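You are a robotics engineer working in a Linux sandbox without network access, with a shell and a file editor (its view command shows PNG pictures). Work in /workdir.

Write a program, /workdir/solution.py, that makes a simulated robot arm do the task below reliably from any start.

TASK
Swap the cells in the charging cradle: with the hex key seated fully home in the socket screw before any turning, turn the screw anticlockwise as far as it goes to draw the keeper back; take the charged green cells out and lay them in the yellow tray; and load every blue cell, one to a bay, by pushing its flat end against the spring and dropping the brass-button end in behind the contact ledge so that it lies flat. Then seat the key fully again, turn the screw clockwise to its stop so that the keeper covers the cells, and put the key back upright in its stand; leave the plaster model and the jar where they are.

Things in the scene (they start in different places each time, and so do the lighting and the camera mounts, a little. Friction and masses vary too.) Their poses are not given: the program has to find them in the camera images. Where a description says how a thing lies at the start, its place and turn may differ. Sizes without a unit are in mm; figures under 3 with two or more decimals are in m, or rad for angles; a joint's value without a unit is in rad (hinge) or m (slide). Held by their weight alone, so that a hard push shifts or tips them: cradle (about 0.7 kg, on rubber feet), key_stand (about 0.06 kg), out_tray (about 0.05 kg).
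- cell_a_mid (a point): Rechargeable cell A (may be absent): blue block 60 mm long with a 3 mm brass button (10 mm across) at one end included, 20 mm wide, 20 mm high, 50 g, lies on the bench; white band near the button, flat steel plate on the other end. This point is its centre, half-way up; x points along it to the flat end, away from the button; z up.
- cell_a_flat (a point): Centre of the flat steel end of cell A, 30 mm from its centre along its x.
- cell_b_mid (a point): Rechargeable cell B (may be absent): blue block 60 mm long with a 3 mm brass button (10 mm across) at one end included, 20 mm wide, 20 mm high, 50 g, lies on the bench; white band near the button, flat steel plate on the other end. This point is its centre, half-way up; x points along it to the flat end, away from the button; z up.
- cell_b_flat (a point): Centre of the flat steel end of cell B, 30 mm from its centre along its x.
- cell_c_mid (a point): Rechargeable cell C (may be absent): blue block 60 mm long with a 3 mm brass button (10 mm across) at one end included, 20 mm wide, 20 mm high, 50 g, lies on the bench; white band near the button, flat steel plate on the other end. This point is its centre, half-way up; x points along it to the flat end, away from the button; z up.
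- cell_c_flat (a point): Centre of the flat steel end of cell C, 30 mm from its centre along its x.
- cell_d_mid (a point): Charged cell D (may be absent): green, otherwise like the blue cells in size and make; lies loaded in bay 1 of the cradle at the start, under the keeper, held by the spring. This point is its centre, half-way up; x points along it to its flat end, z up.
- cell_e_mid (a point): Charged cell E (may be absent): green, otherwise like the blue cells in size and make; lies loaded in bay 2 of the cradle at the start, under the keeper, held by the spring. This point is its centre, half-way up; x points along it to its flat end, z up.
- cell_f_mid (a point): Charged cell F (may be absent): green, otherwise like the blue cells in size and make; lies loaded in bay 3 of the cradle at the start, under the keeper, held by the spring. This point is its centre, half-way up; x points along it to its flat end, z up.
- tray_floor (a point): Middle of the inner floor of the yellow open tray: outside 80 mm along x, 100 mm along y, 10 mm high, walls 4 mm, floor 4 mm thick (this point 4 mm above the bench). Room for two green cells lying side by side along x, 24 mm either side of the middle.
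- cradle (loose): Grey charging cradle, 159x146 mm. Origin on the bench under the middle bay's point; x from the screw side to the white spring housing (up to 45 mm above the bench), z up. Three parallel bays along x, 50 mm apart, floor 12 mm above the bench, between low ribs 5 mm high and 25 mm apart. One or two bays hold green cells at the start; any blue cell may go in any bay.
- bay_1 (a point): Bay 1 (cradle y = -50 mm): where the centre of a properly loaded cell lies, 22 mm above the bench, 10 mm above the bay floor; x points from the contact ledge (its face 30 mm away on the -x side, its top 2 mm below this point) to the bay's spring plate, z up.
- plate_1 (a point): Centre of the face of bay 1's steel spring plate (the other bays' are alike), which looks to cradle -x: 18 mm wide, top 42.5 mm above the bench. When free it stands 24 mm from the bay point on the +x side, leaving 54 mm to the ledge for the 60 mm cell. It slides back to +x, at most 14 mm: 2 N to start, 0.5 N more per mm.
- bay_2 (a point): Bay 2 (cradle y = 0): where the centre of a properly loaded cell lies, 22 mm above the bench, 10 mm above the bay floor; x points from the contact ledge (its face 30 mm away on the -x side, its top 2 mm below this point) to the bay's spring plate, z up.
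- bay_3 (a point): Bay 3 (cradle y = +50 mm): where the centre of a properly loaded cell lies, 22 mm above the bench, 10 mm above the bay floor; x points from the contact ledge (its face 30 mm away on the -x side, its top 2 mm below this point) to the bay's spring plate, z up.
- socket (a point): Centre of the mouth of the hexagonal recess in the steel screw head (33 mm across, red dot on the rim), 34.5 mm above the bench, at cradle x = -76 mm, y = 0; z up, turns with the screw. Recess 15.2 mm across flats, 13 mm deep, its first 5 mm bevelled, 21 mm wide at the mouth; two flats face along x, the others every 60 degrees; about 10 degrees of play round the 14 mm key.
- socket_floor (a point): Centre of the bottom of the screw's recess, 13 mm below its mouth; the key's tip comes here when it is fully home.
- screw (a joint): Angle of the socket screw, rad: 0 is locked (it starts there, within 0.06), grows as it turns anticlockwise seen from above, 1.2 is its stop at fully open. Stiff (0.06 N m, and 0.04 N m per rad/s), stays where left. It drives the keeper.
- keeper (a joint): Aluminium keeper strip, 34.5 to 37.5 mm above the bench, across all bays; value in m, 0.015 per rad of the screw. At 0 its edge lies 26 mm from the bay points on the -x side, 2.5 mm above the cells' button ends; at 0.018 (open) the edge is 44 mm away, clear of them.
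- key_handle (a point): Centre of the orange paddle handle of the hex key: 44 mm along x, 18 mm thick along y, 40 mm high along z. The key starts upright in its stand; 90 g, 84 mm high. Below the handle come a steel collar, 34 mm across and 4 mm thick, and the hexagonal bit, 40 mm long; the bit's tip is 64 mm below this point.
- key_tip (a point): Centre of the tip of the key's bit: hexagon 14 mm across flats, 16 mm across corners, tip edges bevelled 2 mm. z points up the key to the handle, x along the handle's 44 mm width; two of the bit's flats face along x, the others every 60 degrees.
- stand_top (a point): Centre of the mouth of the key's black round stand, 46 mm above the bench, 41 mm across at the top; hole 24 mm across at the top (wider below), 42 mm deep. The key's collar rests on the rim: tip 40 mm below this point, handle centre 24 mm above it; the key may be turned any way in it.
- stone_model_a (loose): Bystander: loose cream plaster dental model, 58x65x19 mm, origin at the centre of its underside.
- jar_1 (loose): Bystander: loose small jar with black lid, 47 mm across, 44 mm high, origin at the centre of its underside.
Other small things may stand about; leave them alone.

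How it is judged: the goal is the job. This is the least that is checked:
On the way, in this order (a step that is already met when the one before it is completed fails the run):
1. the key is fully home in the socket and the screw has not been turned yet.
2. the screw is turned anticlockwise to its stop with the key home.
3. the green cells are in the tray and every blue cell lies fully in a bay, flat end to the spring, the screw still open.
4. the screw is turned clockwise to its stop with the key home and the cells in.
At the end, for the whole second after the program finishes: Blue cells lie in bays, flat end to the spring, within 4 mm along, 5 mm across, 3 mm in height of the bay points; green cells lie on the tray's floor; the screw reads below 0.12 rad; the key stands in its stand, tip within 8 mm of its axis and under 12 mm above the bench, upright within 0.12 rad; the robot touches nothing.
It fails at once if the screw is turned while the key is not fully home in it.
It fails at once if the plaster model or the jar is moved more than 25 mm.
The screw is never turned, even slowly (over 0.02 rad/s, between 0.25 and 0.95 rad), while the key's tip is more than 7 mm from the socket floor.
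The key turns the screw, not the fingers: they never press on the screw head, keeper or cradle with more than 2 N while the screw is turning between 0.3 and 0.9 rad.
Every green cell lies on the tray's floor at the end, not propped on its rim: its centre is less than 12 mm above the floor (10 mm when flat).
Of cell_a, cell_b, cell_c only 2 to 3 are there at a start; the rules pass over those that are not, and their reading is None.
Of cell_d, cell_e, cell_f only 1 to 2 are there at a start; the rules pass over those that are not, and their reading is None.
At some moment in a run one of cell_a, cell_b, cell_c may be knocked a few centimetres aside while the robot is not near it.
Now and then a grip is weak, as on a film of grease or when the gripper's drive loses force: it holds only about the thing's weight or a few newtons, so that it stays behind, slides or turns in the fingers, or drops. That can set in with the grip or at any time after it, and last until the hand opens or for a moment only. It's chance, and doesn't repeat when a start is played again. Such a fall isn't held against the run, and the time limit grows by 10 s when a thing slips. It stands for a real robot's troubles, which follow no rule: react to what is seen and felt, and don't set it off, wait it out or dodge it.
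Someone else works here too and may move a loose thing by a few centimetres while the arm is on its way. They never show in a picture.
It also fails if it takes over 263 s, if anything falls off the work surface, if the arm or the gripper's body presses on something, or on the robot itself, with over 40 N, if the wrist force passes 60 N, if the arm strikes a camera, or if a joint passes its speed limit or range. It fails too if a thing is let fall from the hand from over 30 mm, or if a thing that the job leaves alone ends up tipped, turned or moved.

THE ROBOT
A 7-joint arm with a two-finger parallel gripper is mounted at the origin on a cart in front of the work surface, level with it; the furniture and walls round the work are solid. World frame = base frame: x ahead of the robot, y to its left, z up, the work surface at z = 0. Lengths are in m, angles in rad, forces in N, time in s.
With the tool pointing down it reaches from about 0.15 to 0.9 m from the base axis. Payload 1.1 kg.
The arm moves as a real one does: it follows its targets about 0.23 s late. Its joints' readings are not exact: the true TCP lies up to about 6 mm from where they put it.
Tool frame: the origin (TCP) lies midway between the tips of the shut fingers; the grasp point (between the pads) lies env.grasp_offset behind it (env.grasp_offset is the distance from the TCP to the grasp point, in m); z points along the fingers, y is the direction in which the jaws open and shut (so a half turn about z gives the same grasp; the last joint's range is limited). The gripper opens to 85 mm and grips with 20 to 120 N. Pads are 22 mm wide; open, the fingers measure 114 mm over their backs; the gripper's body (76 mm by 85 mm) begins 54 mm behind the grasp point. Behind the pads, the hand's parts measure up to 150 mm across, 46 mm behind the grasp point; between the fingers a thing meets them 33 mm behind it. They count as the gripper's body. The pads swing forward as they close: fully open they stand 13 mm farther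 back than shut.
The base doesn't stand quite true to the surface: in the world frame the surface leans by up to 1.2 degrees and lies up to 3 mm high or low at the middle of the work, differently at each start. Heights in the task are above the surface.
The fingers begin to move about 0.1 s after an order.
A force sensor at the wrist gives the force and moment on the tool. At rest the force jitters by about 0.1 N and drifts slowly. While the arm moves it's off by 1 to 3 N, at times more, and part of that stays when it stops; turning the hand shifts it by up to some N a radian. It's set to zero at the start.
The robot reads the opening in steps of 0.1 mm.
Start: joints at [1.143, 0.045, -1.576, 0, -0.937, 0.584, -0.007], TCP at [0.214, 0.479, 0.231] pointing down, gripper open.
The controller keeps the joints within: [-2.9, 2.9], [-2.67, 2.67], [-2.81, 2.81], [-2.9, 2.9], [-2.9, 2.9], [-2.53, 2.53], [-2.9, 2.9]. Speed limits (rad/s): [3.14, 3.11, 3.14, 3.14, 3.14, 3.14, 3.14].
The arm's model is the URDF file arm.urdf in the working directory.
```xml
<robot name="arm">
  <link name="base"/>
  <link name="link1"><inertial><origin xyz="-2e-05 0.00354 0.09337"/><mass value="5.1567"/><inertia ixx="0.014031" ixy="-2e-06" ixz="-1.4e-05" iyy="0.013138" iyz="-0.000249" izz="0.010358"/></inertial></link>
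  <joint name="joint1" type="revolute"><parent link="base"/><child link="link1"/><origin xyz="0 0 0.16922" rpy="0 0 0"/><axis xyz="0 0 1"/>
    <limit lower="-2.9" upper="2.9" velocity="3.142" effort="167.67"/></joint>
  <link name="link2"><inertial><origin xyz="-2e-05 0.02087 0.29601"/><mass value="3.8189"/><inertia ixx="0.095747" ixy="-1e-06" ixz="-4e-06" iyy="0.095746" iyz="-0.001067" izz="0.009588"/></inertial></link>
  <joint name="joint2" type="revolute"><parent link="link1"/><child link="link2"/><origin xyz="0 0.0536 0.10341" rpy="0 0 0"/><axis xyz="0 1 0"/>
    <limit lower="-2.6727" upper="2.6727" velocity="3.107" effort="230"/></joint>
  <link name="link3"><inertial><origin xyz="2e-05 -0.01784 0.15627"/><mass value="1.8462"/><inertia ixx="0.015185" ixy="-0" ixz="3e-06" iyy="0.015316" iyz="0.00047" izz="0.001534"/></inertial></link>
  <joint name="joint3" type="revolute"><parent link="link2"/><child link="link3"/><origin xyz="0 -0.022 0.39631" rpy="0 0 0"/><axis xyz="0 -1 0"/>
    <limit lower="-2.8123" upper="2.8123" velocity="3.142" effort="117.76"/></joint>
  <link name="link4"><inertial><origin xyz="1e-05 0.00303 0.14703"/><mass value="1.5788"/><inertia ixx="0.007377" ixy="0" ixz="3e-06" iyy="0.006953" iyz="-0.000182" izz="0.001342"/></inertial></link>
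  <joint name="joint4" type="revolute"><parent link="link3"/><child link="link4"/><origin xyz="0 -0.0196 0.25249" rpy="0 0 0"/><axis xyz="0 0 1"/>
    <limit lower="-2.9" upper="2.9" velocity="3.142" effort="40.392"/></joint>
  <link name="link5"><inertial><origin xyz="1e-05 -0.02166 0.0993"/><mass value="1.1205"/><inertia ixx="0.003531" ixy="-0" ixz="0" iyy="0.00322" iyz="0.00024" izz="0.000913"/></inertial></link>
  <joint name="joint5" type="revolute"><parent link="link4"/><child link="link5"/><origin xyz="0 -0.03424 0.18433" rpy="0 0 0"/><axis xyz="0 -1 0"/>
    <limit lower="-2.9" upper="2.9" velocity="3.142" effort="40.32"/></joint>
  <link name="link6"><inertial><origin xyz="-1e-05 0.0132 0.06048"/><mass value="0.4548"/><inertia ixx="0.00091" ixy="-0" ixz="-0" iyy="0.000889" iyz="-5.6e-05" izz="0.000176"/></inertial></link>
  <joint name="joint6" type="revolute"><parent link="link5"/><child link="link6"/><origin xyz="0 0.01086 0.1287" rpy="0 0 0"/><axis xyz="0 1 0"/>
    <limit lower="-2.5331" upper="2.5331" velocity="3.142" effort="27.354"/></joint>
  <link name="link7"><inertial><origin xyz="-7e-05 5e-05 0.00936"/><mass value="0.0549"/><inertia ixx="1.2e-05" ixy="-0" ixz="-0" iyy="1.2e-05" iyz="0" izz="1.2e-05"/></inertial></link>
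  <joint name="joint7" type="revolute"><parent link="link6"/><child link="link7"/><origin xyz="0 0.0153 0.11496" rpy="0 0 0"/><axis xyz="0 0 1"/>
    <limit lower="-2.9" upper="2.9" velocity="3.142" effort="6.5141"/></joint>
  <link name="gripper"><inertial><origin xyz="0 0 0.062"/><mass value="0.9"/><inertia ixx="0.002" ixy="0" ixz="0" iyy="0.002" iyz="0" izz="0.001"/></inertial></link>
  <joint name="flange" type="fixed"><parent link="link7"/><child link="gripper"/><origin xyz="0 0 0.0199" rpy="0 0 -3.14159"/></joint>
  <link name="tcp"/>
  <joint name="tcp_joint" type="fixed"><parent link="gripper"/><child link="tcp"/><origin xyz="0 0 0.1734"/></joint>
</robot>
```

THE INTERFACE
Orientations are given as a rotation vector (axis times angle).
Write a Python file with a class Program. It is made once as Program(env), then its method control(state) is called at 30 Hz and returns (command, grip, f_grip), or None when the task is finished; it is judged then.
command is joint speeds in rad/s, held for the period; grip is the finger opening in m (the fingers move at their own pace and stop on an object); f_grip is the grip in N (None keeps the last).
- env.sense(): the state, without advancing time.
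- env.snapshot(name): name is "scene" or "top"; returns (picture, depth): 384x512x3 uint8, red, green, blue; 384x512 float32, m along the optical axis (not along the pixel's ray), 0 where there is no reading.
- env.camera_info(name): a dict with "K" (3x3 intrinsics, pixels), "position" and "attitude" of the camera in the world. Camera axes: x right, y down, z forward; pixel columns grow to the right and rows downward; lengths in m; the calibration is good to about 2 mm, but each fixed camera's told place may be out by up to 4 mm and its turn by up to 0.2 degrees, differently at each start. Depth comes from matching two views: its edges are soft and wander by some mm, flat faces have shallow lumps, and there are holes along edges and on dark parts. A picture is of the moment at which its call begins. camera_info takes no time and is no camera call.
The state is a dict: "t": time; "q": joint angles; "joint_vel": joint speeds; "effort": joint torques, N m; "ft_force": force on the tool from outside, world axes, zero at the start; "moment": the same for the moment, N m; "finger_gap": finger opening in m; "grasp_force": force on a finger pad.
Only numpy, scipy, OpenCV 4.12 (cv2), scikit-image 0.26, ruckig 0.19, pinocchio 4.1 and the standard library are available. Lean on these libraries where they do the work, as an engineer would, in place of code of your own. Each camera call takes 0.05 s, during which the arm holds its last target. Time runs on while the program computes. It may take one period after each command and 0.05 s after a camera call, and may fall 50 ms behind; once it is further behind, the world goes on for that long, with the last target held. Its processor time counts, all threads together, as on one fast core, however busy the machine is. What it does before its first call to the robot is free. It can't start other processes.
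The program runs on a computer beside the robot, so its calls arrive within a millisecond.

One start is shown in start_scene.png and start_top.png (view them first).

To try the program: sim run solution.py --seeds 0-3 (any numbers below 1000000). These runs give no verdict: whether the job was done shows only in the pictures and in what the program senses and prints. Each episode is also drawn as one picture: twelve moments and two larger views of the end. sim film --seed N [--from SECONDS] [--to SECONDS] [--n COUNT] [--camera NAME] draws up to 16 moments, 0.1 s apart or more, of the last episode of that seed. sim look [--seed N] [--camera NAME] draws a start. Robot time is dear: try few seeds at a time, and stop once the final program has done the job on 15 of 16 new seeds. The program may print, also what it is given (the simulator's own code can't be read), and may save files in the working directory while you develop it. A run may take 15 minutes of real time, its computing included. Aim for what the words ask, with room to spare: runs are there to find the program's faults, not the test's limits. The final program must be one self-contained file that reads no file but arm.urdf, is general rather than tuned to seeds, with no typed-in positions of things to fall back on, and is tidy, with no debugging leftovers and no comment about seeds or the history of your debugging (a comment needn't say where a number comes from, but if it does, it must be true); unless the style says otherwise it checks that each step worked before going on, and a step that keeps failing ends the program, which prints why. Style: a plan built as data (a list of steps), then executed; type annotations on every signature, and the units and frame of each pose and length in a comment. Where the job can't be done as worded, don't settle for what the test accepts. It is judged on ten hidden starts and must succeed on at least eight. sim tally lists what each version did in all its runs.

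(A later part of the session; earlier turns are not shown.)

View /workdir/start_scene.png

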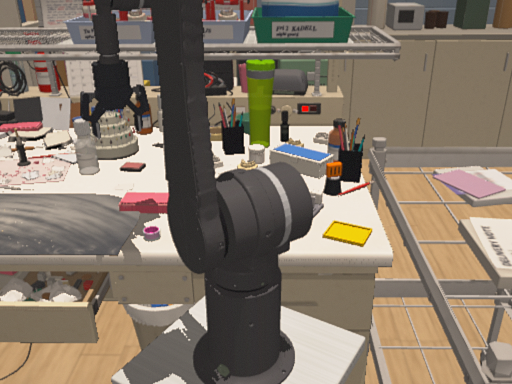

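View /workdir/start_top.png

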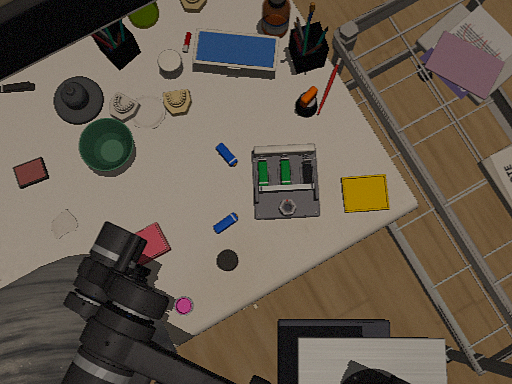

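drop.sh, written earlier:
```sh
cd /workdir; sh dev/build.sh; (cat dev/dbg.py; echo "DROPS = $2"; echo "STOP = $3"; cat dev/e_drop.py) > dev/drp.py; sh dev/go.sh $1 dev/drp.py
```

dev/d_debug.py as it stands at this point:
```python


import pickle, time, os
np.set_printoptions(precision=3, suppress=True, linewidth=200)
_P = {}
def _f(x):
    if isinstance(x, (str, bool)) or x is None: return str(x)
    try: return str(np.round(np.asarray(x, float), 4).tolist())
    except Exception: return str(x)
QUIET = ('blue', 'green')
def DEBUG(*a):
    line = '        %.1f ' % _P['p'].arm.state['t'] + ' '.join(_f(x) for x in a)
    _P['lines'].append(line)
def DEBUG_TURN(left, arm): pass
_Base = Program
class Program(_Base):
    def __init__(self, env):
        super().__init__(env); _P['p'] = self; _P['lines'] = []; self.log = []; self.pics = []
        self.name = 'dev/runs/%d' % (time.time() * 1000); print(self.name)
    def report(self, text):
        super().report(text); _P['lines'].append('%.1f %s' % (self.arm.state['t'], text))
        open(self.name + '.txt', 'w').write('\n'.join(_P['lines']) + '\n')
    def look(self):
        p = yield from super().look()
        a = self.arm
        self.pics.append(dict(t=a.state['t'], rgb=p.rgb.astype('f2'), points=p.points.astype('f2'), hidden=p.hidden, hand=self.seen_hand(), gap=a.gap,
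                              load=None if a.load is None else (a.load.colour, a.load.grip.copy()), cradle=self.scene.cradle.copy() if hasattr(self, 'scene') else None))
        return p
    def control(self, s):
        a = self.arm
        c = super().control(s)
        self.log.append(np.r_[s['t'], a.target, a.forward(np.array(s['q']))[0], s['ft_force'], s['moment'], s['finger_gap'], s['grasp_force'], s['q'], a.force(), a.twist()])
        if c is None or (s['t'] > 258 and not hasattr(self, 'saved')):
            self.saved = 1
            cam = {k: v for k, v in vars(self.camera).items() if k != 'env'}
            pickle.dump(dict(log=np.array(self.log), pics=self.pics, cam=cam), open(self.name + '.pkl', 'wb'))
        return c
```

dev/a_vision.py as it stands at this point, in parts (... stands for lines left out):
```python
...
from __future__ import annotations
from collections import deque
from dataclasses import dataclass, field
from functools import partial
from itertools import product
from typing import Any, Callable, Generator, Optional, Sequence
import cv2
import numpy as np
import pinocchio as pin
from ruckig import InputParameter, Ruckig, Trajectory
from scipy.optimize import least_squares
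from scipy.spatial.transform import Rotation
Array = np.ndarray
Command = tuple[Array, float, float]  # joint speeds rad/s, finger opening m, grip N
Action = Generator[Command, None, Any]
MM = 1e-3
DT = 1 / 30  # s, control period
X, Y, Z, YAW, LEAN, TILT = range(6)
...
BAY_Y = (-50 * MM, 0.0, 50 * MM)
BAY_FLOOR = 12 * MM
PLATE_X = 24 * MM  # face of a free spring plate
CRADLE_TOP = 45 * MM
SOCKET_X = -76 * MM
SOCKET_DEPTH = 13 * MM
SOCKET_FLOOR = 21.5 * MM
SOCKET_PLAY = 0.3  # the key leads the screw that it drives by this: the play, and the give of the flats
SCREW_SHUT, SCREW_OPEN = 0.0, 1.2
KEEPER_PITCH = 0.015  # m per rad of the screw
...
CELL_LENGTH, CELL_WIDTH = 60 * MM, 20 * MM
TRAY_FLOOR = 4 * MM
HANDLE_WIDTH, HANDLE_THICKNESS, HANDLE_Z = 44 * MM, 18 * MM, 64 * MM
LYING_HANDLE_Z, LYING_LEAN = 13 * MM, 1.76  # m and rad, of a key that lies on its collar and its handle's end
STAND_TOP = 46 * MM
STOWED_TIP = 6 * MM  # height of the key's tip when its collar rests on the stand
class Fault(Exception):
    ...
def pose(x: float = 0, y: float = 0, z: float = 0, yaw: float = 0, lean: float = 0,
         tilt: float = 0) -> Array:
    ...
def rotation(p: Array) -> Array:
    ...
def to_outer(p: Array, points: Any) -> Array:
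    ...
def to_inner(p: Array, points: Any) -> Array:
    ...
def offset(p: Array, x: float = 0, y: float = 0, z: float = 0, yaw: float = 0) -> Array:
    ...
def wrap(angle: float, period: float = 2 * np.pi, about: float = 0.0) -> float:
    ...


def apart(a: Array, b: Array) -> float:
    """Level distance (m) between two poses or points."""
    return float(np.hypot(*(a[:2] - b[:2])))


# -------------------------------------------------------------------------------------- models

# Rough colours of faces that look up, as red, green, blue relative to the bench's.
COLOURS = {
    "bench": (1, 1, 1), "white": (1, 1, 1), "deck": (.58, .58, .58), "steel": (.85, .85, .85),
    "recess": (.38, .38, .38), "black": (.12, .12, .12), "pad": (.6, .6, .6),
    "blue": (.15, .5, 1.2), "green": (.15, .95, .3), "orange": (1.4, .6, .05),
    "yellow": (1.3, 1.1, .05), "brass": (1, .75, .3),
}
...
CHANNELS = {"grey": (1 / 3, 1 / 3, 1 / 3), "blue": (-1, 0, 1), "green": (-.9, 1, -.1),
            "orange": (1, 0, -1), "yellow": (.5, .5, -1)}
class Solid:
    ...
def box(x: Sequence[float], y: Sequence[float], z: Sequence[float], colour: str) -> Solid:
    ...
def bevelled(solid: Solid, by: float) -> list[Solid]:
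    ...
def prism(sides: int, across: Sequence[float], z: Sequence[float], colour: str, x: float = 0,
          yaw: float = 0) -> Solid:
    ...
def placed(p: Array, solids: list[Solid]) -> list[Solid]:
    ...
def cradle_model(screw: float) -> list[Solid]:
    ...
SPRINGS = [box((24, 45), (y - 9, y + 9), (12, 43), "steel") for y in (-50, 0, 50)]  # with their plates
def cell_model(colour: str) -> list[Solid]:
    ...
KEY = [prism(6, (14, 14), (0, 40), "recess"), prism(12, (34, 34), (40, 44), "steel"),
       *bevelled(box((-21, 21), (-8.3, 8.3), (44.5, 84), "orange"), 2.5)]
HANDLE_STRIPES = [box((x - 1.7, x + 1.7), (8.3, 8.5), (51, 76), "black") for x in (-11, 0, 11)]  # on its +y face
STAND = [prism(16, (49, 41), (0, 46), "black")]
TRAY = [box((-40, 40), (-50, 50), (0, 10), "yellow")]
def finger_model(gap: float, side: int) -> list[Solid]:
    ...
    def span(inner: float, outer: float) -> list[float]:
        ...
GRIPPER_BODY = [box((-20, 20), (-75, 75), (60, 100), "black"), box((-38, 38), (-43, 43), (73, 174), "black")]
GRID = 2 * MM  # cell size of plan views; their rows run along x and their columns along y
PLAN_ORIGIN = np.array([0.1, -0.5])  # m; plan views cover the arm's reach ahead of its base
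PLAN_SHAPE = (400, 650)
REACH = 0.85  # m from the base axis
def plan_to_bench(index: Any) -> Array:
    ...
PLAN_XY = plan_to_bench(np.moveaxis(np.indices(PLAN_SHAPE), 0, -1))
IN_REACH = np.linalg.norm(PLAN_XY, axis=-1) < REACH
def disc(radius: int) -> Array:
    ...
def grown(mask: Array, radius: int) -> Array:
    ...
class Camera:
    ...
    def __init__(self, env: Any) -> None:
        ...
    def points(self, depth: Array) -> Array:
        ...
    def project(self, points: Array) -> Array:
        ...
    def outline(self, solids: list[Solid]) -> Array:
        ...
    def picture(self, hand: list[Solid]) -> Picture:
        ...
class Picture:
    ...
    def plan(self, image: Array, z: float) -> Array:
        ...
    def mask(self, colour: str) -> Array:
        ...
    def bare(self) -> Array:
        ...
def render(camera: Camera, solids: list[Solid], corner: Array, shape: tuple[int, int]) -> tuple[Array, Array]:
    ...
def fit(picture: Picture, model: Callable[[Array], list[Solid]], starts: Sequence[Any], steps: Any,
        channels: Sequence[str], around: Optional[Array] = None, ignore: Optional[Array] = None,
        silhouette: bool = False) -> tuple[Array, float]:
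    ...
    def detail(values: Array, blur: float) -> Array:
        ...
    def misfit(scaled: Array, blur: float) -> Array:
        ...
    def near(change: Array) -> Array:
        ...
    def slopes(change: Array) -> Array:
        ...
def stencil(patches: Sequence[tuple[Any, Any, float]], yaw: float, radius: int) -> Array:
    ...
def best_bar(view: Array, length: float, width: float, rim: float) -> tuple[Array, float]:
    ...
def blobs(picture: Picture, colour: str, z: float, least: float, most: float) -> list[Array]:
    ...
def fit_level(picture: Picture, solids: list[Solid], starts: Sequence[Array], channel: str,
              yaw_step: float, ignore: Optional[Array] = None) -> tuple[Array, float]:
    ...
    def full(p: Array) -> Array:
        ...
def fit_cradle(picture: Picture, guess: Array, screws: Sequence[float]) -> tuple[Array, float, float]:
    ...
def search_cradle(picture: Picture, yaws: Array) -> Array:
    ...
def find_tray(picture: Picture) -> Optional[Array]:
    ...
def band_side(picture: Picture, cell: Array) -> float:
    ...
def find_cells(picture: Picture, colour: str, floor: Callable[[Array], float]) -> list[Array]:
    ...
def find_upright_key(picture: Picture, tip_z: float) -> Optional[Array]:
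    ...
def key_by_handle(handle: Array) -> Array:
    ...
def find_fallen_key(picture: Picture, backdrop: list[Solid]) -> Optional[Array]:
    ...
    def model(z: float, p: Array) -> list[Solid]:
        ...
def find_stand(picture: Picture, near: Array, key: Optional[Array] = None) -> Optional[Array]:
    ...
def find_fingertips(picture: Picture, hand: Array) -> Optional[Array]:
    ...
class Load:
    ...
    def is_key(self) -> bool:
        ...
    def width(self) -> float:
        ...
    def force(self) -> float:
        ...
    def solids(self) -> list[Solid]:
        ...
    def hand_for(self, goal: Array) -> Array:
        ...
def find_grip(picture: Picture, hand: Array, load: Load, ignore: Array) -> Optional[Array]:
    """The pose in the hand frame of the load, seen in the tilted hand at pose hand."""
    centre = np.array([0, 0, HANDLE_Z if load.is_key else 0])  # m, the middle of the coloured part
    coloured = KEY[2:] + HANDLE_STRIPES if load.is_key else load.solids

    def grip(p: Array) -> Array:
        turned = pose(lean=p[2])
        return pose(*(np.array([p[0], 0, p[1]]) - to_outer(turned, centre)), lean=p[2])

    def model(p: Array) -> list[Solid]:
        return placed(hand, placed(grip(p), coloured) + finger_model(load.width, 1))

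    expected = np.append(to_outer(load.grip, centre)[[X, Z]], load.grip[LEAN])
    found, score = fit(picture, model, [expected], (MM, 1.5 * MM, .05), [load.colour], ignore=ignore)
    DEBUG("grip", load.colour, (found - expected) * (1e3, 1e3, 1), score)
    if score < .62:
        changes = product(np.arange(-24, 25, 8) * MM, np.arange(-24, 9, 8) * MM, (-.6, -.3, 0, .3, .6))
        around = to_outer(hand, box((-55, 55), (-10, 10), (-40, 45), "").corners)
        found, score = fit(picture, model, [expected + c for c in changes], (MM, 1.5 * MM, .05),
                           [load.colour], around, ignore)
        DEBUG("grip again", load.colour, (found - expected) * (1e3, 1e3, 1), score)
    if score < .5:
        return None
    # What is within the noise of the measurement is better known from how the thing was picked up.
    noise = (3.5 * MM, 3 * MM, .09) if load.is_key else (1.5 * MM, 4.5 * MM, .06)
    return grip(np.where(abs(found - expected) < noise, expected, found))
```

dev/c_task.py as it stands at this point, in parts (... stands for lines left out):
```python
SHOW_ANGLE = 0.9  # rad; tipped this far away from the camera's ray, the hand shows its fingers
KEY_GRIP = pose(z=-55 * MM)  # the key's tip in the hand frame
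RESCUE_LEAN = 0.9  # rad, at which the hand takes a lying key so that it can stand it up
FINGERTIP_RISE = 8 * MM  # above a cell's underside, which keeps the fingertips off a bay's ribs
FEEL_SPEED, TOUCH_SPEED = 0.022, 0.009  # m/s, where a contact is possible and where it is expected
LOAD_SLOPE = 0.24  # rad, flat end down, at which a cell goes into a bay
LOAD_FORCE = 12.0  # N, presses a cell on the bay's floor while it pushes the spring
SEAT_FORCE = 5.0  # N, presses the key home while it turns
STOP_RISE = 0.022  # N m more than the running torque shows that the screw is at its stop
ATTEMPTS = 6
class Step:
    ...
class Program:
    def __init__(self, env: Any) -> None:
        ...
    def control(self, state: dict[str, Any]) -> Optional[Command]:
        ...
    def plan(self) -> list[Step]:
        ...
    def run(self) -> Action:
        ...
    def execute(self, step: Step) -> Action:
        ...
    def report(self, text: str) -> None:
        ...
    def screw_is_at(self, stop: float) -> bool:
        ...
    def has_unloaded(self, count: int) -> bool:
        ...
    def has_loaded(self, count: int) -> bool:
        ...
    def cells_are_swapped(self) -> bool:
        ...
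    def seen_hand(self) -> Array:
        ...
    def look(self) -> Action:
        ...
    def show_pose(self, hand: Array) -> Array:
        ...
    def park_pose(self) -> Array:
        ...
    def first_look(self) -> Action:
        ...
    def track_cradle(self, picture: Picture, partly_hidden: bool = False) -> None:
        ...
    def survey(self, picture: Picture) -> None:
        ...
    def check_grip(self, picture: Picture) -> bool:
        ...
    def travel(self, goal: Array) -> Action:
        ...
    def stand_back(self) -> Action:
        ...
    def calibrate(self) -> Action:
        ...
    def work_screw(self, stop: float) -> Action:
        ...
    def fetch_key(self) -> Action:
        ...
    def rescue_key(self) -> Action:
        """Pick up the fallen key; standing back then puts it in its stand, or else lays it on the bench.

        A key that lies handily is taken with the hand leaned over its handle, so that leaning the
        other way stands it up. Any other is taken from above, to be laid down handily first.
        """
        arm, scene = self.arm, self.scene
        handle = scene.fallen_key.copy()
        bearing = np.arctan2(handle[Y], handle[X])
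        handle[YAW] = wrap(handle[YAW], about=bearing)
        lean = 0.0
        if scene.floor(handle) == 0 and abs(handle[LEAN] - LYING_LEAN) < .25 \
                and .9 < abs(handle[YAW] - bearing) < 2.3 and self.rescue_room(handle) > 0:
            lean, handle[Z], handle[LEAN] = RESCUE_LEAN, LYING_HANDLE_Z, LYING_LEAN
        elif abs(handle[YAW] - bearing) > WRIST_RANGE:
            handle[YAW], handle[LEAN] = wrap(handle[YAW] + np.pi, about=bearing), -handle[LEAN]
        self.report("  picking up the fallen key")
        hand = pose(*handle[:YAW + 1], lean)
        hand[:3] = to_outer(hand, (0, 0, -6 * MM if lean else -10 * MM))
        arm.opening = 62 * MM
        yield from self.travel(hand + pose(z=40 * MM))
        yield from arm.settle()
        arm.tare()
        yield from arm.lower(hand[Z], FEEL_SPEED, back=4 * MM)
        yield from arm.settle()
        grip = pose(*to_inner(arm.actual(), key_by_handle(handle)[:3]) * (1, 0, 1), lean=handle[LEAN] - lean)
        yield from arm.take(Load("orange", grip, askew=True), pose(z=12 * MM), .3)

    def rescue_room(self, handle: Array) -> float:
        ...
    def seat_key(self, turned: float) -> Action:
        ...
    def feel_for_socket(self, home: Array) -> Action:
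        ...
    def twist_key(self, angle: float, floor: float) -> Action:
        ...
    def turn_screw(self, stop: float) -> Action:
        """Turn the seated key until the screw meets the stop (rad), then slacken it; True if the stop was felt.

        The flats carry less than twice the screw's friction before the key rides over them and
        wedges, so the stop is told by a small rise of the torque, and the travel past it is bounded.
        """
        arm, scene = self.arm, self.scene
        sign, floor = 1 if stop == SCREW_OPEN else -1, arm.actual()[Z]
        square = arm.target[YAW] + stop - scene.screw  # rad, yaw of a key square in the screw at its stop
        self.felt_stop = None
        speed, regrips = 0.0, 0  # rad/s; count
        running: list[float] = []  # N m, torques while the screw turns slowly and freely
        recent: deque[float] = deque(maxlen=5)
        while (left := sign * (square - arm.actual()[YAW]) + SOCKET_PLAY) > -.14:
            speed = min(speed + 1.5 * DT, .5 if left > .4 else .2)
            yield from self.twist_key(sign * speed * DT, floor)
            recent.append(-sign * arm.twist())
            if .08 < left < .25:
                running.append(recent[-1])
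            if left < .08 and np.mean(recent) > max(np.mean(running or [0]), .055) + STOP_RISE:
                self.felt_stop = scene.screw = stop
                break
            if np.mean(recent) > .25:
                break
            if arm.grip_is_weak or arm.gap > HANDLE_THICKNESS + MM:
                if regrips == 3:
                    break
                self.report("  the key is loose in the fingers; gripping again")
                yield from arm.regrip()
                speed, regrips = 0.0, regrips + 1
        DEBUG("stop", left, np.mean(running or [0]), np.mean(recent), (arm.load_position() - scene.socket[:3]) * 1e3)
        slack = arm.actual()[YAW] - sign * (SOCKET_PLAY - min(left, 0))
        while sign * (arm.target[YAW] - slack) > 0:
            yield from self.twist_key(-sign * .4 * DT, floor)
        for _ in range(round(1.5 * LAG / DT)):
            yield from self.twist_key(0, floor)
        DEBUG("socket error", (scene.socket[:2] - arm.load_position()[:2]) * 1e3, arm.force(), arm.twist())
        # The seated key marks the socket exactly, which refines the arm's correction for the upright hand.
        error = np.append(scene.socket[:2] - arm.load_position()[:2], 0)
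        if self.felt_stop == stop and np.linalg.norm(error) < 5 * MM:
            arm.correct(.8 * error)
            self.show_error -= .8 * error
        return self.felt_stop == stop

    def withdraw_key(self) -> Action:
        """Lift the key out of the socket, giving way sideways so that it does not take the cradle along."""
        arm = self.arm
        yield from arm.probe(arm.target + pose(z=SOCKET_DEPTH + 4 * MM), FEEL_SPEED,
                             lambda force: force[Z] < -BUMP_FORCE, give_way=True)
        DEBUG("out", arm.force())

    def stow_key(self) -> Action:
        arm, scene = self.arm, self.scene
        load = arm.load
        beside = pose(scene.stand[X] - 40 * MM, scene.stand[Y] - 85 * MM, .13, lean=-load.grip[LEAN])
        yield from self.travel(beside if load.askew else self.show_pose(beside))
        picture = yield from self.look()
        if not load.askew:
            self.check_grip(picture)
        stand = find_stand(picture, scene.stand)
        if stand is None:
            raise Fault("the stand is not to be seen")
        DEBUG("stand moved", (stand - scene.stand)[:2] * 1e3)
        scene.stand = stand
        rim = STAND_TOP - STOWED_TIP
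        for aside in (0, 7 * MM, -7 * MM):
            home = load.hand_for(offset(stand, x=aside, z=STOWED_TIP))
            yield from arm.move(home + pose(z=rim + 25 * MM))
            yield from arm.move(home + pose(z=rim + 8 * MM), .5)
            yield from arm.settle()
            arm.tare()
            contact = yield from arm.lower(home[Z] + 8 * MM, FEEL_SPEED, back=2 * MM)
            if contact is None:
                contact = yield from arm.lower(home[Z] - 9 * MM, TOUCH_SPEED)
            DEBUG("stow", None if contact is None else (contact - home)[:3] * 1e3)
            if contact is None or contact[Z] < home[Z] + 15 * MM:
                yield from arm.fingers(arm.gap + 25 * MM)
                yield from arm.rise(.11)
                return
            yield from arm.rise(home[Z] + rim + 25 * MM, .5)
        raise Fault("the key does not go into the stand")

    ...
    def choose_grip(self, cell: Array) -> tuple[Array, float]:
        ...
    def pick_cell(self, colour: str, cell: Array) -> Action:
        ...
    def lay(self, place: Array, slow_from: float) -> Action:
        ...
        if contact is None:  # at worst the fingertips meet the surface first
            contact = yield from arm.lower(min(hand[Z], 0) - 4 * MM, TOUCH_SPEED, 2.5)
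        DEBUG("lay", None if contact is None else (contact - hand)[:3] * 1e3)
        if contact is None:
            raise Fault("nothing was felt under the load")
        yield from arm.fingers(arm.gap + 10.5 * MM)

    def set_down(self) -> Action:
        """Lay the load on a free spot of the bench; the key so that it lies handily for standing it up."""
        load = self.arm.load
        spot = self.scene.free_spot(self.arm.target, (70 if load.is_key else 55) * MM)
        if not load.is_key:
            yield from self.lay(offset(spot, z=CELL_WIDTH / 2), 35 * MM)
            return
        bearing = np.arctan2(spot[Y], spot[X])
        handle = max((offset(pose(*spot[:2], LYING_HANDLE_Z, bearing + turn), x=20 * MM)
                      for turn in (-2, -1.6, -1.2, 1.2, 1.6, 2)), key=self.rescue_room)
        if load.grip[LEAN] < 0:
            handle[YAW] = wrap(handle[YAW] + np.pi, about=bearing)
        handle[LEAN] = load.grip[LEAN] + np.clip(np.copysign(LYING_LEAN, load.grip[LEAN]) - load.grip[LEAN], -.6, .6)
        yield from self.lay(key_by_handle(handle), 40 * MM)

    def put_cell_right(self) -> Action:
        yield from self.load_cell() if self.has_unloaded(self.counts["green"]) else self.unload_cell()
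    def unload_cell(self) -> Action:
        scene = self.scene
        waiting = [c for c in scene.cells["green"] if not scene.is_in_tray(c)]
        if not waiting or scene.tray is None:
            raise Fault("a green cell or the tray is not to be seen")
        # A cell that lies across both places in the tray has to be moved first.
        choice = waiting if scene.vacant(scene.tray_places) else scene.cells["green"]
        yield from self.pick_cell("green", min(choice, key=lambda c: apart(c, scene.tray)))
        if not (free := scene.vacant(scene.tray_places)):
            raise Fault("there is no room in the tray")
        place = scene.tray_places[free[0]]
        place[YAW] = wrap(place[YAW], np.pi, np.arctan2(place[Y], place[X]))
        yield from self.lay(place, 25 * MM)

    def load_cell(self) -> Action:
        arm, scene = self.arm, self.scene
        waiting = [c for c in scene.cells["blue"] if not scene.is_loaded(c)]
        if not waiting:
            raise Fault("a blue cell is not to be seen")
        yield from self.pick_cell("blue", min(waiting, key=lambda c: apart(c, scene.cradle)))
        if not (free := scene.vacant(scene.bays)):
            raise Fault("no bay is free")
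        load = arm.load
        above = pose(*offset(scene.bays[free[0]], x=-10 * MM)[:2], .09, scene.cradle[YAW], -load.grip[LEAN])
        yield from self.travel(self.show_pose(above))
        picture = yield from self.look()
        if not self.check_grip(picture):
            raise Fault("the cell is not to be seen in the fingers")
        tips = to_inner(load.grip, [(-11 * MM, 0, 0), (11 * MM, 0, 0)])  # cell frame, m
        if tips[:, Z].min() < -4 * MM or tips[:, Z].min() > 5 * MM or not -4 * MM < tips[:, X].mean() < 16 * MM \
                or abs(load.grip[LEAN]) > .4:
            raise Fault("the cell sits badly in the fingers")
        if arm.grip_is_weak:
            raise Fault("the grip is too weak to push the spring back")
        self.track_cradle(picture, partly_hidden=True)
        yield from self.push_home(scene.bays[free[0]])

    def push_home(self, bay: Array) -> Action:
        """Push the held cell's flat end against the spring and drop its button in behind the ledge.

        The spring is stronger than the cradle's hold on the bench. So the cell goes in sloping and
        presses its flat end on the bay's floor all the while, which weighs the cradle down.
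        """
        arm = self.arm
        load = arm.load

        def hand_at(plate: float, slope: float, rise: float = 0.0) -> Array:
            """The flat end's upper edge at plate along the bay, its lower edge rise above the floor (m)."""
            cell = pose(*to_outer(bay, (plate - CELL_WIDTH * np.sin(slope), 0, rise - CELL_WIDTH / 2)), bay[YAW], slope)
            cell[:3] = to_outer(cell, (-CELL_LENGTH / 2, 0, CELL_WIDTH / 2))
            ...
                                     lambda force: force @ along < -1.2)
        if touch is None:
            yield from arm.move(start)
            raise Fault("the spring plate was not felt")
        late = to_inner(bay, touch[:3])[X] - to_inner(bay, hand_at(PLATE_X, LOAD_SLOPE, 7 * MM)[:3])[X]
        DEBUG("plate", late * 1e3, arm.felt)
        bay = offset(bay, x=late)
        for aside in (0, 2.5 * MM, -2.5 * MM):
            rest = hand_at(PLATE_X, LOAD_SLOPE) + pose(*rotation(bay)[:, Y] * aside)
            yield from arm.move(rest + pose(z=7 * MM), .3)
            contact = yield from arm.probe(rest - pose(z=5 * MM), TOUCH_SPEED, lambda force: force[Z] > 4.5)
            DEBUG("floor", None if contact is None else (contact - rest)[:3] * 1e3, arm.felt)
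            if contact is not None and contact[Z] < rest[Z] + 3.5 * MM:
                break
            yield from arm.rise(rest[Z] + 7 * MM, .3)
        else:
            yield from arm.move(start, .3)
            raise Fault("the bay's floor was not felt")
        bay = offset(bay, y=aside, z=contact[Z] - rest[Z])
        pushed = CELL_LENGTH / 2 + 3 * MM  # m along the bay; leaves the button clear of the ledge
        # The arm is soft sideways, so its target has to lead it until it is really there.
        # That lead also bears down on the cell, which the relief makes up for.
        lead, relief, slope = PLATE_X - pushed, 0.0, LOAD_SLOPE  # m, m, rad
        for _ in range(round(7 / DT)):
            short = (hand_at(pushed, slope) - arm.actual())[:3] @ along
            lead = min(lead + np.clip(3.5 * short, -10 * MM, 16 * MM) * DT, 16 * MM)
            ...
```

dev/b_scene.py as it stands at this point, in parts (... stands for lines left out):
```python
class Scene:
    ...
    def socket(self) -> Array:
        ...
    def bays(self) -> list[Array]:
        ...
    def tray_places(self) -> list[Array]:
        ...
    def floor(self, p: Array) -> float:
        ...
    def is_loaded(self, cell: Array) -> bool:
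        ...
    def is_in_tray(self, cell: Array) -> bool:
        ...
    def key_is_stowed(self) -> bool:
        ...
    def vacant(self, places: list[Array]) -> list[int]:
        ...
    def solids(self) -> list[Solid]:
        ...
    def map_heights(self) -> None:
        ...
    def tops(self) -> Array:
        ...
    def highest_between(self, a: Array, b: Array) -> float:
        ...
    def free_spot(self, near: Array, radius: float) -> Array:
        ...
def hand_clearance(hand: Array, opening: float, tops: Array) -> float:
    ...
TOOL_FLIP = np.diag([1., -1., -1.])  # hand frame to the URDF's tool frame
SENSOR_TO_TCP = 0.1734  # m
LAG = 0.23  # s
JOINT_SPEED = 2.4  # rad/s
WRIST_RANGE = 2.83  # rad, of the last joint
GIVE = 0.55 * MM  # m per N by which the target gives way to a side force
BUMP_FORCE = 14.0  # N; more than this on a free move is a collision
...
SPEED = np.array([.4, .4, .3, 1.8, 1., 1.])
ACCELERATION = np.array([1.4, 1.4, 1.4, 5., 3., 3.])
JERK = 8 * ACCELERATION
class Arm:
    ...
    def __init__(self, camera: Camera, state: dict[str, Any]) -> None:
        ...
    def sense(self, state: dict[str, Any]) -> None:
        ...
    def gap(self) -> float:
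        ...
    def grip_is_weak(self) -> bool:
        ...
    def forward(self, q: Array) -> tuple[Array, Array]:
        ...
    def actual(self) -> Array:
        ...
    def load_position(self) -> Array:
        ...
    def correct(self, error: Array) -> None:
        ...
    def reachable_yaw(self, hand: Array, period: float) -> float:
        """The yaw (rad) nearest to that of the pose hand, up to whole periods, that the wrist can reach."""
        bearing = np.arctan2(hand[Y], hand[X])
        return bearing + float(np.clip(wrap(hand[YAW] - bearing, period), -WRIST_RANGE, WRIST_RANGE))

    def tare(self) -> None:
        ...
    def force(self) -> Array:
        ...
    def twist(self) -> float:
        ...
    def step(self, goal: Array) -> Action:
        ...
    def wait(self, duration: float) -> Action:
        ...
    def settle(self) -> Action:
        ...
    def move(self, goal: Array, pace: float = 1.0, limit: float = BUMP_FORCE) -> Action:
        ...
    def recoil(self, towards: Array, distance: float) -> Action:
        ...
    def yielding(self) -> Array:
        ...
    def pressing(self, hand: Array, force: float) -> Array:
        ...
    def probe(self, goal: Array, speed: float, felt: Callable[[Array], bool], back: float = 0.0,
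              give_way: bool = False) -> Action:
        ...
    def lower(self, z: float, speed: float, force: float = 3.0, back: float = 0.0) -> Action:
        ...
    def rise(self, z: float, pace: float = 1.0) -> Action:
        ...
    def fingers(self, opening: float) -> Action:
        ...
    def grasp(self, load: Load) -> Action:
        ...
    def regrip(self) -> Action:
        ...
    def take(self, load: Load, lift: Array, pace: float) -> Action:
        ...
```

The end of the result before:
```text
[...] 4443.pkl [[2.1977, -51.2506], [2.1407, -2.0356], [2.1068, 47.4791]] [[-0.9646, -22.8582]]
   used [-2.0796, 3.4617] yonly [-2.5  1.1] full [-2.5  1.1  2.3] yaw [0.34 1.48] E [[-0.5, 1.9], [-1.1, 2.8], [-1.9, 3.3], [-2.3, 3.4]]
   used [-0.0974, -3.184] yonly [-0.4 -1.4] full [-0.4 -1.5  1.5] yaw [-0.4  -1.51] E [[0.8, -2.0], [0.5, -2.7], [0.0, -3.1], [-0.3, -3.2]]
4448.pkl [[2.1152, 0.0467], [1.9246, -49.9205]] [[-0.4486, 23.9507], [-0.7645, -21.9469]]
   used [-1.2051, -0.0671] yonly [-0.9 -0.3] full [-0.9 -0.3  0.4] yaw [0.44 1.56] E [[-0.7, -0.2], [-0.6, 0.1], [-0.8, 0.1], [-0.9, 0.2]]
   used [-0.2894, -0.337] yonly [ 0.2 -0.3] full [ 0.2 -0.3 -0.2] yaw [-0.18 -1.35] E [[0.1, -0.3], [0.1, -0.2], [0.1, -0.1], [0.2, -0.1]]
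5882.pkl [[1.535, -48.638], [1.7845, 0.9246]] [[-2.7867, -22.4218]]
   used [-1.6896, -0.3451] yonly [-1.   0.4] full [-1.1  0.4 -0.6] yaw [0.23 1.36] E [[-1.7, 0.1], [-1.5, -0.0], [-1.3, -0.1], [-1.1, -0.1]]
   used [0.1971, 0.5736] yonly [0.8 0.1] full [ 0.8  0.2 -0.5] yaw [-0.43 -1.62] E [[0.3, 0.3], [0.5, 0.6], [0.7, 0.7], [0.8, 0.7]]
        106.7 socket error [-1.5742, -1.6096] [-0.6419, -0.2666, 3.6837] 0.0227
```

```bash
cd /workdir && cat > dev/ed.py <<'E'
def edit(p, pairs):
    s=open(p).read()
    for a,b in pairs:
        if isinstance(a,tuple):
            i=s.index(a[0]); j=s.index(a[1],i); s=s[:i]+b+s[j:]
        else:
            assert s.count(a)==1,(a,s.count(a)); s=s.replace(a,b)
    open(p,'w').write(s)
E
python - <<'E'
exec(open('dev/ed.py').read())
edit('dev/d_debug.py',[("pics=self.pics,","pics=self.pics[-26:],")])
edit('dev/a_vision.py',[
("""    # What is within the noise""","""    if not load.is_key:
        found[1] += 2.5 * MM  # a held cell reads this much lower than touch shows it to be
    # What is within the noise"""),
("(1.5 * MM, 4.5 * MM, .06)","(1.5 * MM, 3.5 * MM, .06)"),
])
edit('dev/c_task.py',[
("""        recent: deque[float] = deque(maxlen=5)
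""","""        recent: deque[float] = deque(maxlen=5)
        track: list[Array] = []  # the hand's poses
"""),
("""            recent.append(-sign""","""            track.append(arm.actual())
            recent.append(-sign"""),
(('        DEBUG("socket error"','    def withdraw_key'),'''        if self.felt_stop == stop:
            self.refine_calibration(np.array(track))
        return self.felt_stop == stop

    def refine_calibration(self, track: Array) -> None:
        """Refine the upright hand's correction from its poses, track, while the seated key turned.

        The socket's axis lies midway between the jaws at every yaw, and the camera knows where it is.
        """
        if np.ptp(track[:, YAW]) > .8:
            across = np.c_[-np.sin(track[:, YAW]), np.cos(track[:, YAW])]
            misses = (across * (self.scene.socket[:2] - track[:, :2])).sum(1)
            error = np.append(np.linalg.lstsq(across, misses, rcond=None)[0], 0)
            DEBUG("socket error", error * 1e3)
            if np.linalg.norm(error) < 5 * MM:
                self.arm.correct(error)
                self.show_error -= error

'''),
("""        for aside in (0, 7 * MM, -7 * MM):
            home = load.hand_for(offset(stand, x=aside, z=STOWED_TIP))""","""        for x, y in ((0, 0), (-7, 0), (7, 0), (0, -7), (0, 7)):  # mm; on meeting the rim, try beside it
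            home = load.hand_for(offset(stand, x * MM, y * MM, STOWED_TIP))"""),
(("    def set_down","        if load.grip[LEAN] < 0:"),'''    def set_down(self) -> Action:
        """Lay the load on a free spot of the bench; the key so that it lies handily for standing it up."""
        arm, scene = self.arm, self.scene
        load = arm.load
        if not load.is_key:
            yield from self.lay(offset(scene.free_spot(arm.target, 55 * MM), z=CELL_WIDTH / 2), 35 * MM)
            return
        spots = [scene.free_spot(offset(scene.cradle, x, y), 60 * MM) for x, y in ((0, -.16), (0, .16), (-.16, 0))]
        handles = [offset(pose(*spot[:2], LYING_HANDLE_Z, bearing(spot) + turn), x=20 * MM)
                   for spot in spots for turn in (-1.9, -1.3, 1.3, 1.9)]
        handle = max(handles, key=lambda h: min(self.rescue_room(h), 20 * MM) - .02 * apart(h, arm.target))
'''),
("handle[YAW] = wrap(handle[YAW] + np.pi, about=bearing)\n        handle[LEAN] = load","handle[YAW] = wrap(handle[YAW] + np.pi, about=bearing(handle))\n        handle[LEAN] = load"),
("""        bearing = np.arctan2(handle[Y], handle[X])
        handle[YAW] = wrap(handle[YAW], about=bearing)
        lean = 0.0
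""","""        handle[YAW] = wrap(handle[YAW], about=bearing(handle))
        lean, turn = 0.0, abs(handle[YAW] - bearing(handle))
"""),
(".9 < abs(handle[YAW] - bearing) < 2.3",".9 < turn < 2.3"),
("elif abs(handle[YAW] - bearing) > WRIST_RANGE:","elif turn > WRIST_RANGE:"),
("wrap(handle[YAW] + np.pi, about=bearing), -handle[LEAN]","wrap(handle[YAW] + np.pi, about=bearing(handle)), -handle[LEAN]"),
("np.arctan2(place[Y], place[X]))","bearing(place))"),
("""        yield from self.pick_cell("blue", min(waiting, key=lambda c: apart(c, scene.cradle)))
""","""        cell = min(waiting, key=lambda c: apart(c, scene.cradle))
        yield from self.pick_cell("blue", cell)
"""),
("self.push_home(scene.bays[free[0]])","self.push_home(scene.bays[free[0]], from_bench=scene.floor(cell) == 0)"),
("def push_home(self, bay: Array)","def push_home(self, bay: Array, from_bench: bool)"),
("""which weighs the cradle down.
""","""which weighs the cradle down.
        The height of a cell in the fingers is well known only if it was taken from_bench.
"""),
(("        for aside in (0, 2.5 * MM","        pushed = CELL_LENGTH"),'''        # The floor is where it is expected, or else the lowest of what is felt across the bay: the rest is rib.
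        rest, across = hand_at(PLATE_X, LOAD_SLOPE), pose(*rotation(bay)[:, Y])
        heights: dict[float, float] = {}  # m above the expected floor, by m across the bay
        for aside in (0, 3 * MM, -3 * MM, None):
            last = aside is None
            aside = min(heights, key=lambda a: heights[a] + abs(a) / 2) if last else aside
            yield from arm.rise(rest[Z] + 7 * MM, .3)
            yield from arm.move(rest + across * aside + pose(z=7 * MM), .3)
            contact = yield from arm.probe(arm.target - pose(z=17 * MM), TOUCH_SPEED, lambda force: force[Z] > 4.5)
            DEBUG("floor", None if contact is None else (contact - rest)[:3] * 1e3, arm.felt)
            if contact is None:
                yield from arm.move(start, .3)
                raise Fault("the bay's floor was not felt")
            heights[aside] = contact[Z] - rest[Z]
            if from_bench and abs(heights[aside]) < 2.5 * MM:
                break
        bay = offset(bay, y=aside, z=heights[aside])
'''),
])
edit('dev/a_vision.py',[('''# -------------------------------------------------------------------------------------- models''','''def bearing(p: Array) -> float:
    """Direction (rad) of a pose or point from the arm's base."""
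    return float(np.arctan2(p[Y], p[X]))


# -------------------------------------------------------------------------------------- models''')])
edit('dev/b_scene.py',[("""        bearing = np.arctan2(hand[Y], hand[X])
        return bearing + float(np.clip(wrap(hand[YAW] - bearing, period), -WRIST_RANGE, WRIST_RANGE))""","""        return bearing(hand) + float(np.clip(wrap(hand[YAW] - bearing(hand), period), -WRIST_RANGE, WRIST_RANGE))""")])
E
sh dev/drop.sh 7,12,13 "[('blue',1,1.5,4.5),('green',1,1.3,3.0)]" 0; grep -hE "survey|weak|floor|grip blue|lay |socket e|choose|^[0-9]" dev/runs/*.txt | cut -c1-150
```

```text
seed 7: ran (176.56 s, 7.44 s of it while the program computed)
  peaks (forces smoothed over 0.04 s; joint_speed as a share of its limit): {'wrist_N': 31.41, 'joint_speed': 0.73}; upsets: ['cell_b knocked at 36.0 s']
  printed:
    dev/runs/1799226225314
    [['blue', 1, 4.026], ['green', 1, 2.7314]]
       1.5 s  match the arm to the camera
      13.3 s  open the keeper
      46.5 s  lay green cell 1 in the tray
            DROP 54.0 [ 0.478  0.056  0.078 -0.013  0.     0.   ]
      54.6 s    the load slipped out of the fingers
      57.3 s  lay green cell 2 in the tray
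      70.5 s  load blue cell 1
            DROP 79.7 [ 0.513  0.187  0.091 -0.076  0.     0.833]
      80.3 s    the load slipped out of the fingers
      82.5 s  load blue cell 1
      90.3 s    the cell sits badly in the fingers
      98.5 s  load blue cell 1
     118.7 s  load blue cell 2
     140.7 s  shut the keeper
     174.5 s  finished
seed 12: stopped at 238.80 s: the program stopped with an error, or used up its computing time (238.8 s, 9.75 s of it while the program computed)
  peaks (forces smoothed over 0.04 s; joint_speed as a share of its limit): {'wrist_N': 32.52, 'joint_speed': 0.71}; upsets: ['cell_a knocked at 14.6 s']
  printed:
    Traceback (most recent call last):
      File "/workdir/dev/drp.py", line 1699, in control
        c = super().control(s)
      File "/workdir/dev/drp.py", line 1684, in control
        pickle.dump(dict(log=np.array(self.log), pics=self.pics[-26:], cam=cam), open(self.name + '.pkl', 'wb'))
        ~~~~~~~~~~~^^^^^^^^^^^^^^^^^^^^^^^^^^^^^^^^^^^^^^^^^^^^^^^^^^^^^^^^^^^^^^^^^^^^^^^^^^^^^^^^^^^^^^^^^^^^^
    OSError: [Errno 27] File too large
    dev/runs/1799226227532
    [['blue', 1, 3.519], ['green', 1, 2.4441]]
       1.6 s  match the arm to the camera
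      14.1 s  open the keeper
      48.2 s    the key does not go home
      59.5 s  open the keeper
      93.2 s  lay green cell 1 in the tray
            DROP 100.4 [ 0.501  0.066  0.077 -0.121  0.     0.   ]
     101.1 s    the load slipped out of the fingers
     103.6 s  lay green cell 1 in the tray
     115.3 s  load blue cell 1
     123.1 s    the cell sits badly in the fingers
            DROP 123.4 [ 0.515  0.107  0.091 -0.1   -0.3    0.758]
     124.1 s    the load slipped out of the fingers
     126.5 s  load blue cell 1
     134.3 s    the cell sits badly in the fingers
     142.6 s  load blue cell 1
     163.1 s  load blue cell 2
     183.6 s  load blue cell 3
     204.0 s  shut the keeper
     238.0 s  finished
seed 13: stopped at 178.59 s: the force at the wrist passed 60 N (178.59 s, 10.47 s of it while the program computed)
  peaks (forces smoothed over 0.04 s; joint_speed as a share of its limit): {'wrist_N': 60.14, 'joint_speed': 0.73}; upsets: ['out_tray was moved 32 mm at 3.5 s', 'cell_a knocked at 46.8 s']
  printed:
    dev/runs/1799226227241
    [['blue', 1, 3.318], ['green', 1, 2.3302]]
       1.6 s  match the arm to the camera
      12.5 s  open the keeper
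      45.8 s  lay green cell 1 in the tray
            DROP 53.0 [ 0.519  0.158  0.077 -0.085  0.     0.   ]
      53.6 s    the load slipped out of the fingers
      55.8 s  lay green cell 1 in the tray
      71.0 s  lay green cell 2 in the tray
      84.7 s  load blue cell 1
            DROP 93.1 [ 0.506  0.134  0.092 -0.113  0.     0.815]
      93.8 s    the load slipped out of the fingers
      96.7 s  load blue cell 1
     104.7 s    the cell sits badly in the fingers
     112.2 s  load blue cell 1
     132.9 s  load blue cell 2
     153.6 s  load blue cell 3
     158.5 s    the fingers shut to 0 mm on a thing 20 mm wide
     161.3 s  load blue cell 3
     167.5 s    the fingers shut to 0 mm on a thing 20 mm wide
     170.3 s  load blue cell 3
     173.2 s    the hand bumped into something
     175.9 s  load blue cell 3
seed 7 drawn, picture: /workdir/pics/film_34_7.png
seed 12 drawn, picture: /workdir/pics/film_34_12.png
seed 13 drawn, picture: /workdir/pics/film_34_13.png
3 run
        1.5 survey [[2.0979, -49.7831], [2.1004, -0.1493]] []
1.5 match the arm to the camera
        13.3 survey [[2.203, -49.7557], [2.3114, -0.1139]] []
13.3 open the keeper
        34.1 socket error [-1.2716, -0.4752, 0.0]
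        46.5 survey [[1.1391, -49.8028], [1.2153, -0.1206]] []
46.5 lay green cell 1 in the tray
        46.5 choose 6.34 [-0.006, 0.0, 0.002, 0.0, 0.0, 0.0] 0.034
54.6   the load slipped out of the fingers
        57.3 survey [[0.5656, 0.0611]] [[6.4487, -29.5616]]
57.3 lay green cell 2 in the tray
        57.3 choose 6.34 [-0.006, 0.0, 0.002, 0.0, 0.0, 0.0] 0.034
        67.7 lay [0.7355, -0.1696, 1.2522]
        70.5 survey [] [[0.0147, 25.059], [6.5186, -29.5963]]
70.5 load blue cell 1
        70.5 choose 6.42 [-0.006, 0.0, 0.002, 0.0, 0.0, 0.0] 0.042
        79.8 grip blue [1.2779, -3.7858, -0.0014] 0.74
80.3   the load slipped out of the fingers
        82.5 survey [[-6.7268, -39.1422]] [[-0.0257, 25.1123], [6.3673, -29.5697]]
82.5 load blue cell 1
        82.5 choose 6.0479 [-0.006, 0.0, 0.002, 0.0, 0.0, 0.0] 0.034
        90.3 grip blue [-3.9275, 3.8686, 0.0606] 0.7412
90.3   the cell sits badly in the fingers
        95.3 lay [0.6933, 0.0091, -0.0553]
        98.5 survey [] [[0.0976, 25.0865], [6.5446, -29.5916]]
98.5 load blue cell 1
        98.5 choose 6.42 [-0.006, 0.0, 0.002, 0.0, 0.0, 0.0] 0.042
        106.3 grip blue [-2.2458, -2.1177, -0.0378] 0.7024
        112.4 floor [0.584, 0.0813, -1.2482] [-4.1809, 0.5553, 5.9751]
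        118.7 survey [[0.8029, -48.886]] [[-0.0419, 25.0999], [6.6471, -29.5891]]
118.7 load blue cell 2
        118.7 choose 6.42 [-0.006, 0.0, 0.002, 0.0, 0.0, 0.0] 0.042
        128.3 grip blue [1.6843, -5.2388, -0.0148] 0.7729
        134.5 floor [0.5498, 0.2366, 0.4951] [-3.6269, 0.5944, 4.5013]
        140.7 survey [[0.6303, -48.7588], [1.2211, 0.6314]] [[-0.0001, 25.0995], [6.4448, -29.6028]]
140.7 shut the keeper
        162.0 socket error [0.3516, 0.0075, 0.0]
        174.5 survey [[2.1098, -48.7987], [1.9824, 0.5621]] [[-0.0015, 25.0892], [6.603, -29.6191]]
174.5 finished
        1.6 survey [[1.6274, -0.1683], [1.0995, 49.726]] []
1.6 match the arm to the camera
        12.5 survey [[1.5075, -0.1144], [1.1515, 49.7005]] []
12.5 open the keeper
        33.3 socket error [-1.0927, -0.149, 0.0]
        45.8 survey [[0.7868, -0.0954], [0.8211, 49.7731]] []
45.8 lay green cell 1 in the tray
        45.8 choose 6.34 [-0.006, 0.0, 0.002, 0.0, 0.0, 0.0] 0.034
53.6   the load slipped out of the fingers
        55.8 survey [[0.5837, 49.892], [9.9779, -27.3403]] []
55.8 lay green cell 1 in the tray
        55.8 choose 3.2051 [0.0, 0.0, 0.002, 0.0, 0.0, 0.0] 0.028
        67.7 lay [0.6833, -0.4188, -4.1396]
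        71.0 survey [[0.4009, 49.786]] [[0.7065, -22.6006]]
71.0 lay green cell 2 in the tray
        71.0 choose 6.42 [-0.006, 0.0, 0.002, 0.0, 0.0, 0.0] 0.042
        81.8 lay [0.7083, -0.3427, 1.0033]
        84.7 survey [] [[0.5988, -22.5723], [-1.2183, 23.1975]]
84.7 load blue cell 1
        84.7 choose 6.42 [-0.006, 0.0, 0.002, 0.0, 0.0, 0.0] 0.042
        93.2 grip blue [-1.2383, -2.696, -0.0244] 0.7218
93.8   the load slipped out of the fingers
        96.7 survey [[-13.9607, -37.3654]] [[0.1265, -22.5547], [-0.9779, 23.148]]
96.7 load blue cell 1
        96.7 choose 4.0393 [-0.02, 0.0, 0.002, 0.0, 0.0, 0.0] 0.042
        104.7 grip blue [1.1563, 9.7583, 0.3449] 0.671
104.7   the cell sits badly in the fingers
        109.2 lay [0.902, 0.0895, 4.4616]
        112.2 survey [] [[0.0949, -22.6319], [-1.2895, 23.1949]]
112.2 load blue cell 1
        112.2 choose 6.42 [-0.006, 0.0, 0.002, 0.0, 0.0, 0.0] 0.042
        120.0 grip blue [-1.1649, -0.4748, -0.0337] 0.7193
        126.2 floor [0.6493, -0.0486, -1.3882] [-3.6372, 0.6256, 4.8347]
        132.9 survey [[0.6924, -50.2058]] [[0.0853, -22.5897], [-0.7536, 23.2838]]
132.9 load blue cell 2
        132.9 choose 6.42 [-0.006, 0.0, 0.002, 0.0, 0.0, 0.0] 0.042
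        140.7 grip blue [-0.1668, -1.0903, -0.0205] 0.7764
        146.9 floor [0.596, 0.0359, -1.3478] [-3.7441, 0.5136, 5.2634]
        153.6 survey [[0.4289, -50.3393], [0.8389, -0.7349]] [[0.0336, -22.5813], [-0.664, 23.2515]]
153.6 load blue cell 3
        153.6 choose 6.4185 [-0.006, 0.0, 0.002, 0.0, 0.0, 0.0] 0.042
158.5   the fingers shut to 0 mm on a thing 20 mm wide
        161.3 survey [[0.6167, -50.3382], [0.6844, -0.7339]] [[0.1119, -22.5189], [-0.8901, 23.2323]]
161.3 load blue cell 3
        161.3 choose 6.12 [0.0, 0.0, 0.002, 0.0, 0.0, 0.0] 0.042
167.5   the fingers shut to 0 mm on a thing 20 mm wide
        170.3 survey [[0.5958, -50.2918], [0.5243, -0.7506]] [[-0.1838, -22.5996], [-1.3065, 23.1988]]
170.3 load blue cell 3
        170.3 choose 6.04 [-0.012, 0.0, 0.002, 0.0, 0.0, 0.0] 0.034
173.2   the hand bumped into something
        175.9 survey [[0.0697, -50.2664], [0.8872, -0.6944]] [[-0.5239, -22.5821], [-1.3052, 23.224]]
175.9 load blue cell 3
        1.6 survey [[2.051, -49.9676]] []
1.6 match the arm to the camera
        14.1 survey [[2.0274, -49.8712]] []
14.1 open the keeper
48.2   the key does not go home
        59.5 survey [[2.1328, -49.9095]] []
59.5 open the keeper
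        80.6 socket error [-1.7432, -0.0873, 0.0]
        93.2 survey [[1.3826, -49.8434]] []
93.2 lay green cell 1 in the tray
        93.2 choose 6.42 [-0.006, 0.0, 0.002, 0.0, 0.0, 0.0] 0.042
101.1   the load slipped out of the fingers
        103.6 survey [] [[7.7623, -3.8107]]
103.6 lay green cell 1 in the tray
        103.6 choose 2.42 [-0.006, 0.0, 0.002, 0.0, 0.0, 0.0] 0.042
        112.4 lay [0.7773, 0.0744, -0.1767]
        115.3 survey [] [[1.4531, -20.5305]]
115.3 load blue cell 1
        115.3 choose 3.02 [0.0073, 0.0, -0.0036, 0.0, 0.3, 0.0] 0.042
        123.1 grip blue [-3.1062, -2.9141, 0.0473] 0.7371
123.1   the cell sits badly in the fingers
124.1   the load slipped out of the fingers
        126.5 survey [[-2.5385, -29.7533]] [[1.1929, -20.5707]]
126.5 load blue cell 1
        126.5 choose 5.2282 [0.0, 0.0, 0.002, 0.0, 0.0, 0.0] 0.034
        134.3 grip blue [-3.8831, 5.0631, 0.044] 0.7223
134.3   the cell sits badly in the fingers
        139.2 lay [0.552, 0.4181, 1.3008]
        142.6 survey [] [[1.3848, -20.5978]]
142.6 load blue cell 1
        142.6 choose 6.42 [-0.006, 0.0, 0.002, 0.0, 0.0, 0.0] 0.042
        150.6 grip blue [-0.7873, -2.4749, -0.0221] 0.7066
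        156.7 floor [0.7814, -0.0523, -0.026] [-4.1147, 0.4742, 5.8435]
        163.1 survey [[1.3191, -49.9269]] [[1.2676, -20.3555]]
163.1 load blue cell 2
        163.1 choose 6.42 [-0.006, 0.0, 0.002, 0.0, 0.0, 0.0] 0.042
        171.2 grip blue [0.5907, -2.6502, -0.0124] 0.7313
        177.2 floor [0.7787, -0.0372, 0.8981] [-3.6837, 0.4487, 5.223]
        183.6 survey [[1.3242, -49.9108], [1.29, -0.24]] [[1.4514, -20.3386]]
183.6 load blue cell 3
        183.6 choose 6.42 [-0.006, 0.0, 0.002, 0.0, 0.0, 0.0] 0.042
        191.5 grip blue [-2.4811, -2.0943, -0.0244] 0.7163
        197.7 floor [0.7607, 0.046, -0.311] [-4.1435, 0.5405, 6.2922]
        204.0 survey [[1.2505, -49.8858], [1.5975, -0.2001], [1.4657, 49.4115]] [[1.8284, -20.4482]]
204.0 shut the keeper
        225.4 socket error [-0.1084, -0.0144, 0.0]
        238.0 survey [[2.0581, -49.9059], [1.9918, -0.2341], [1.9725, 49.4007]] [[1.2872, -20.5752]]
238.0 finished
```

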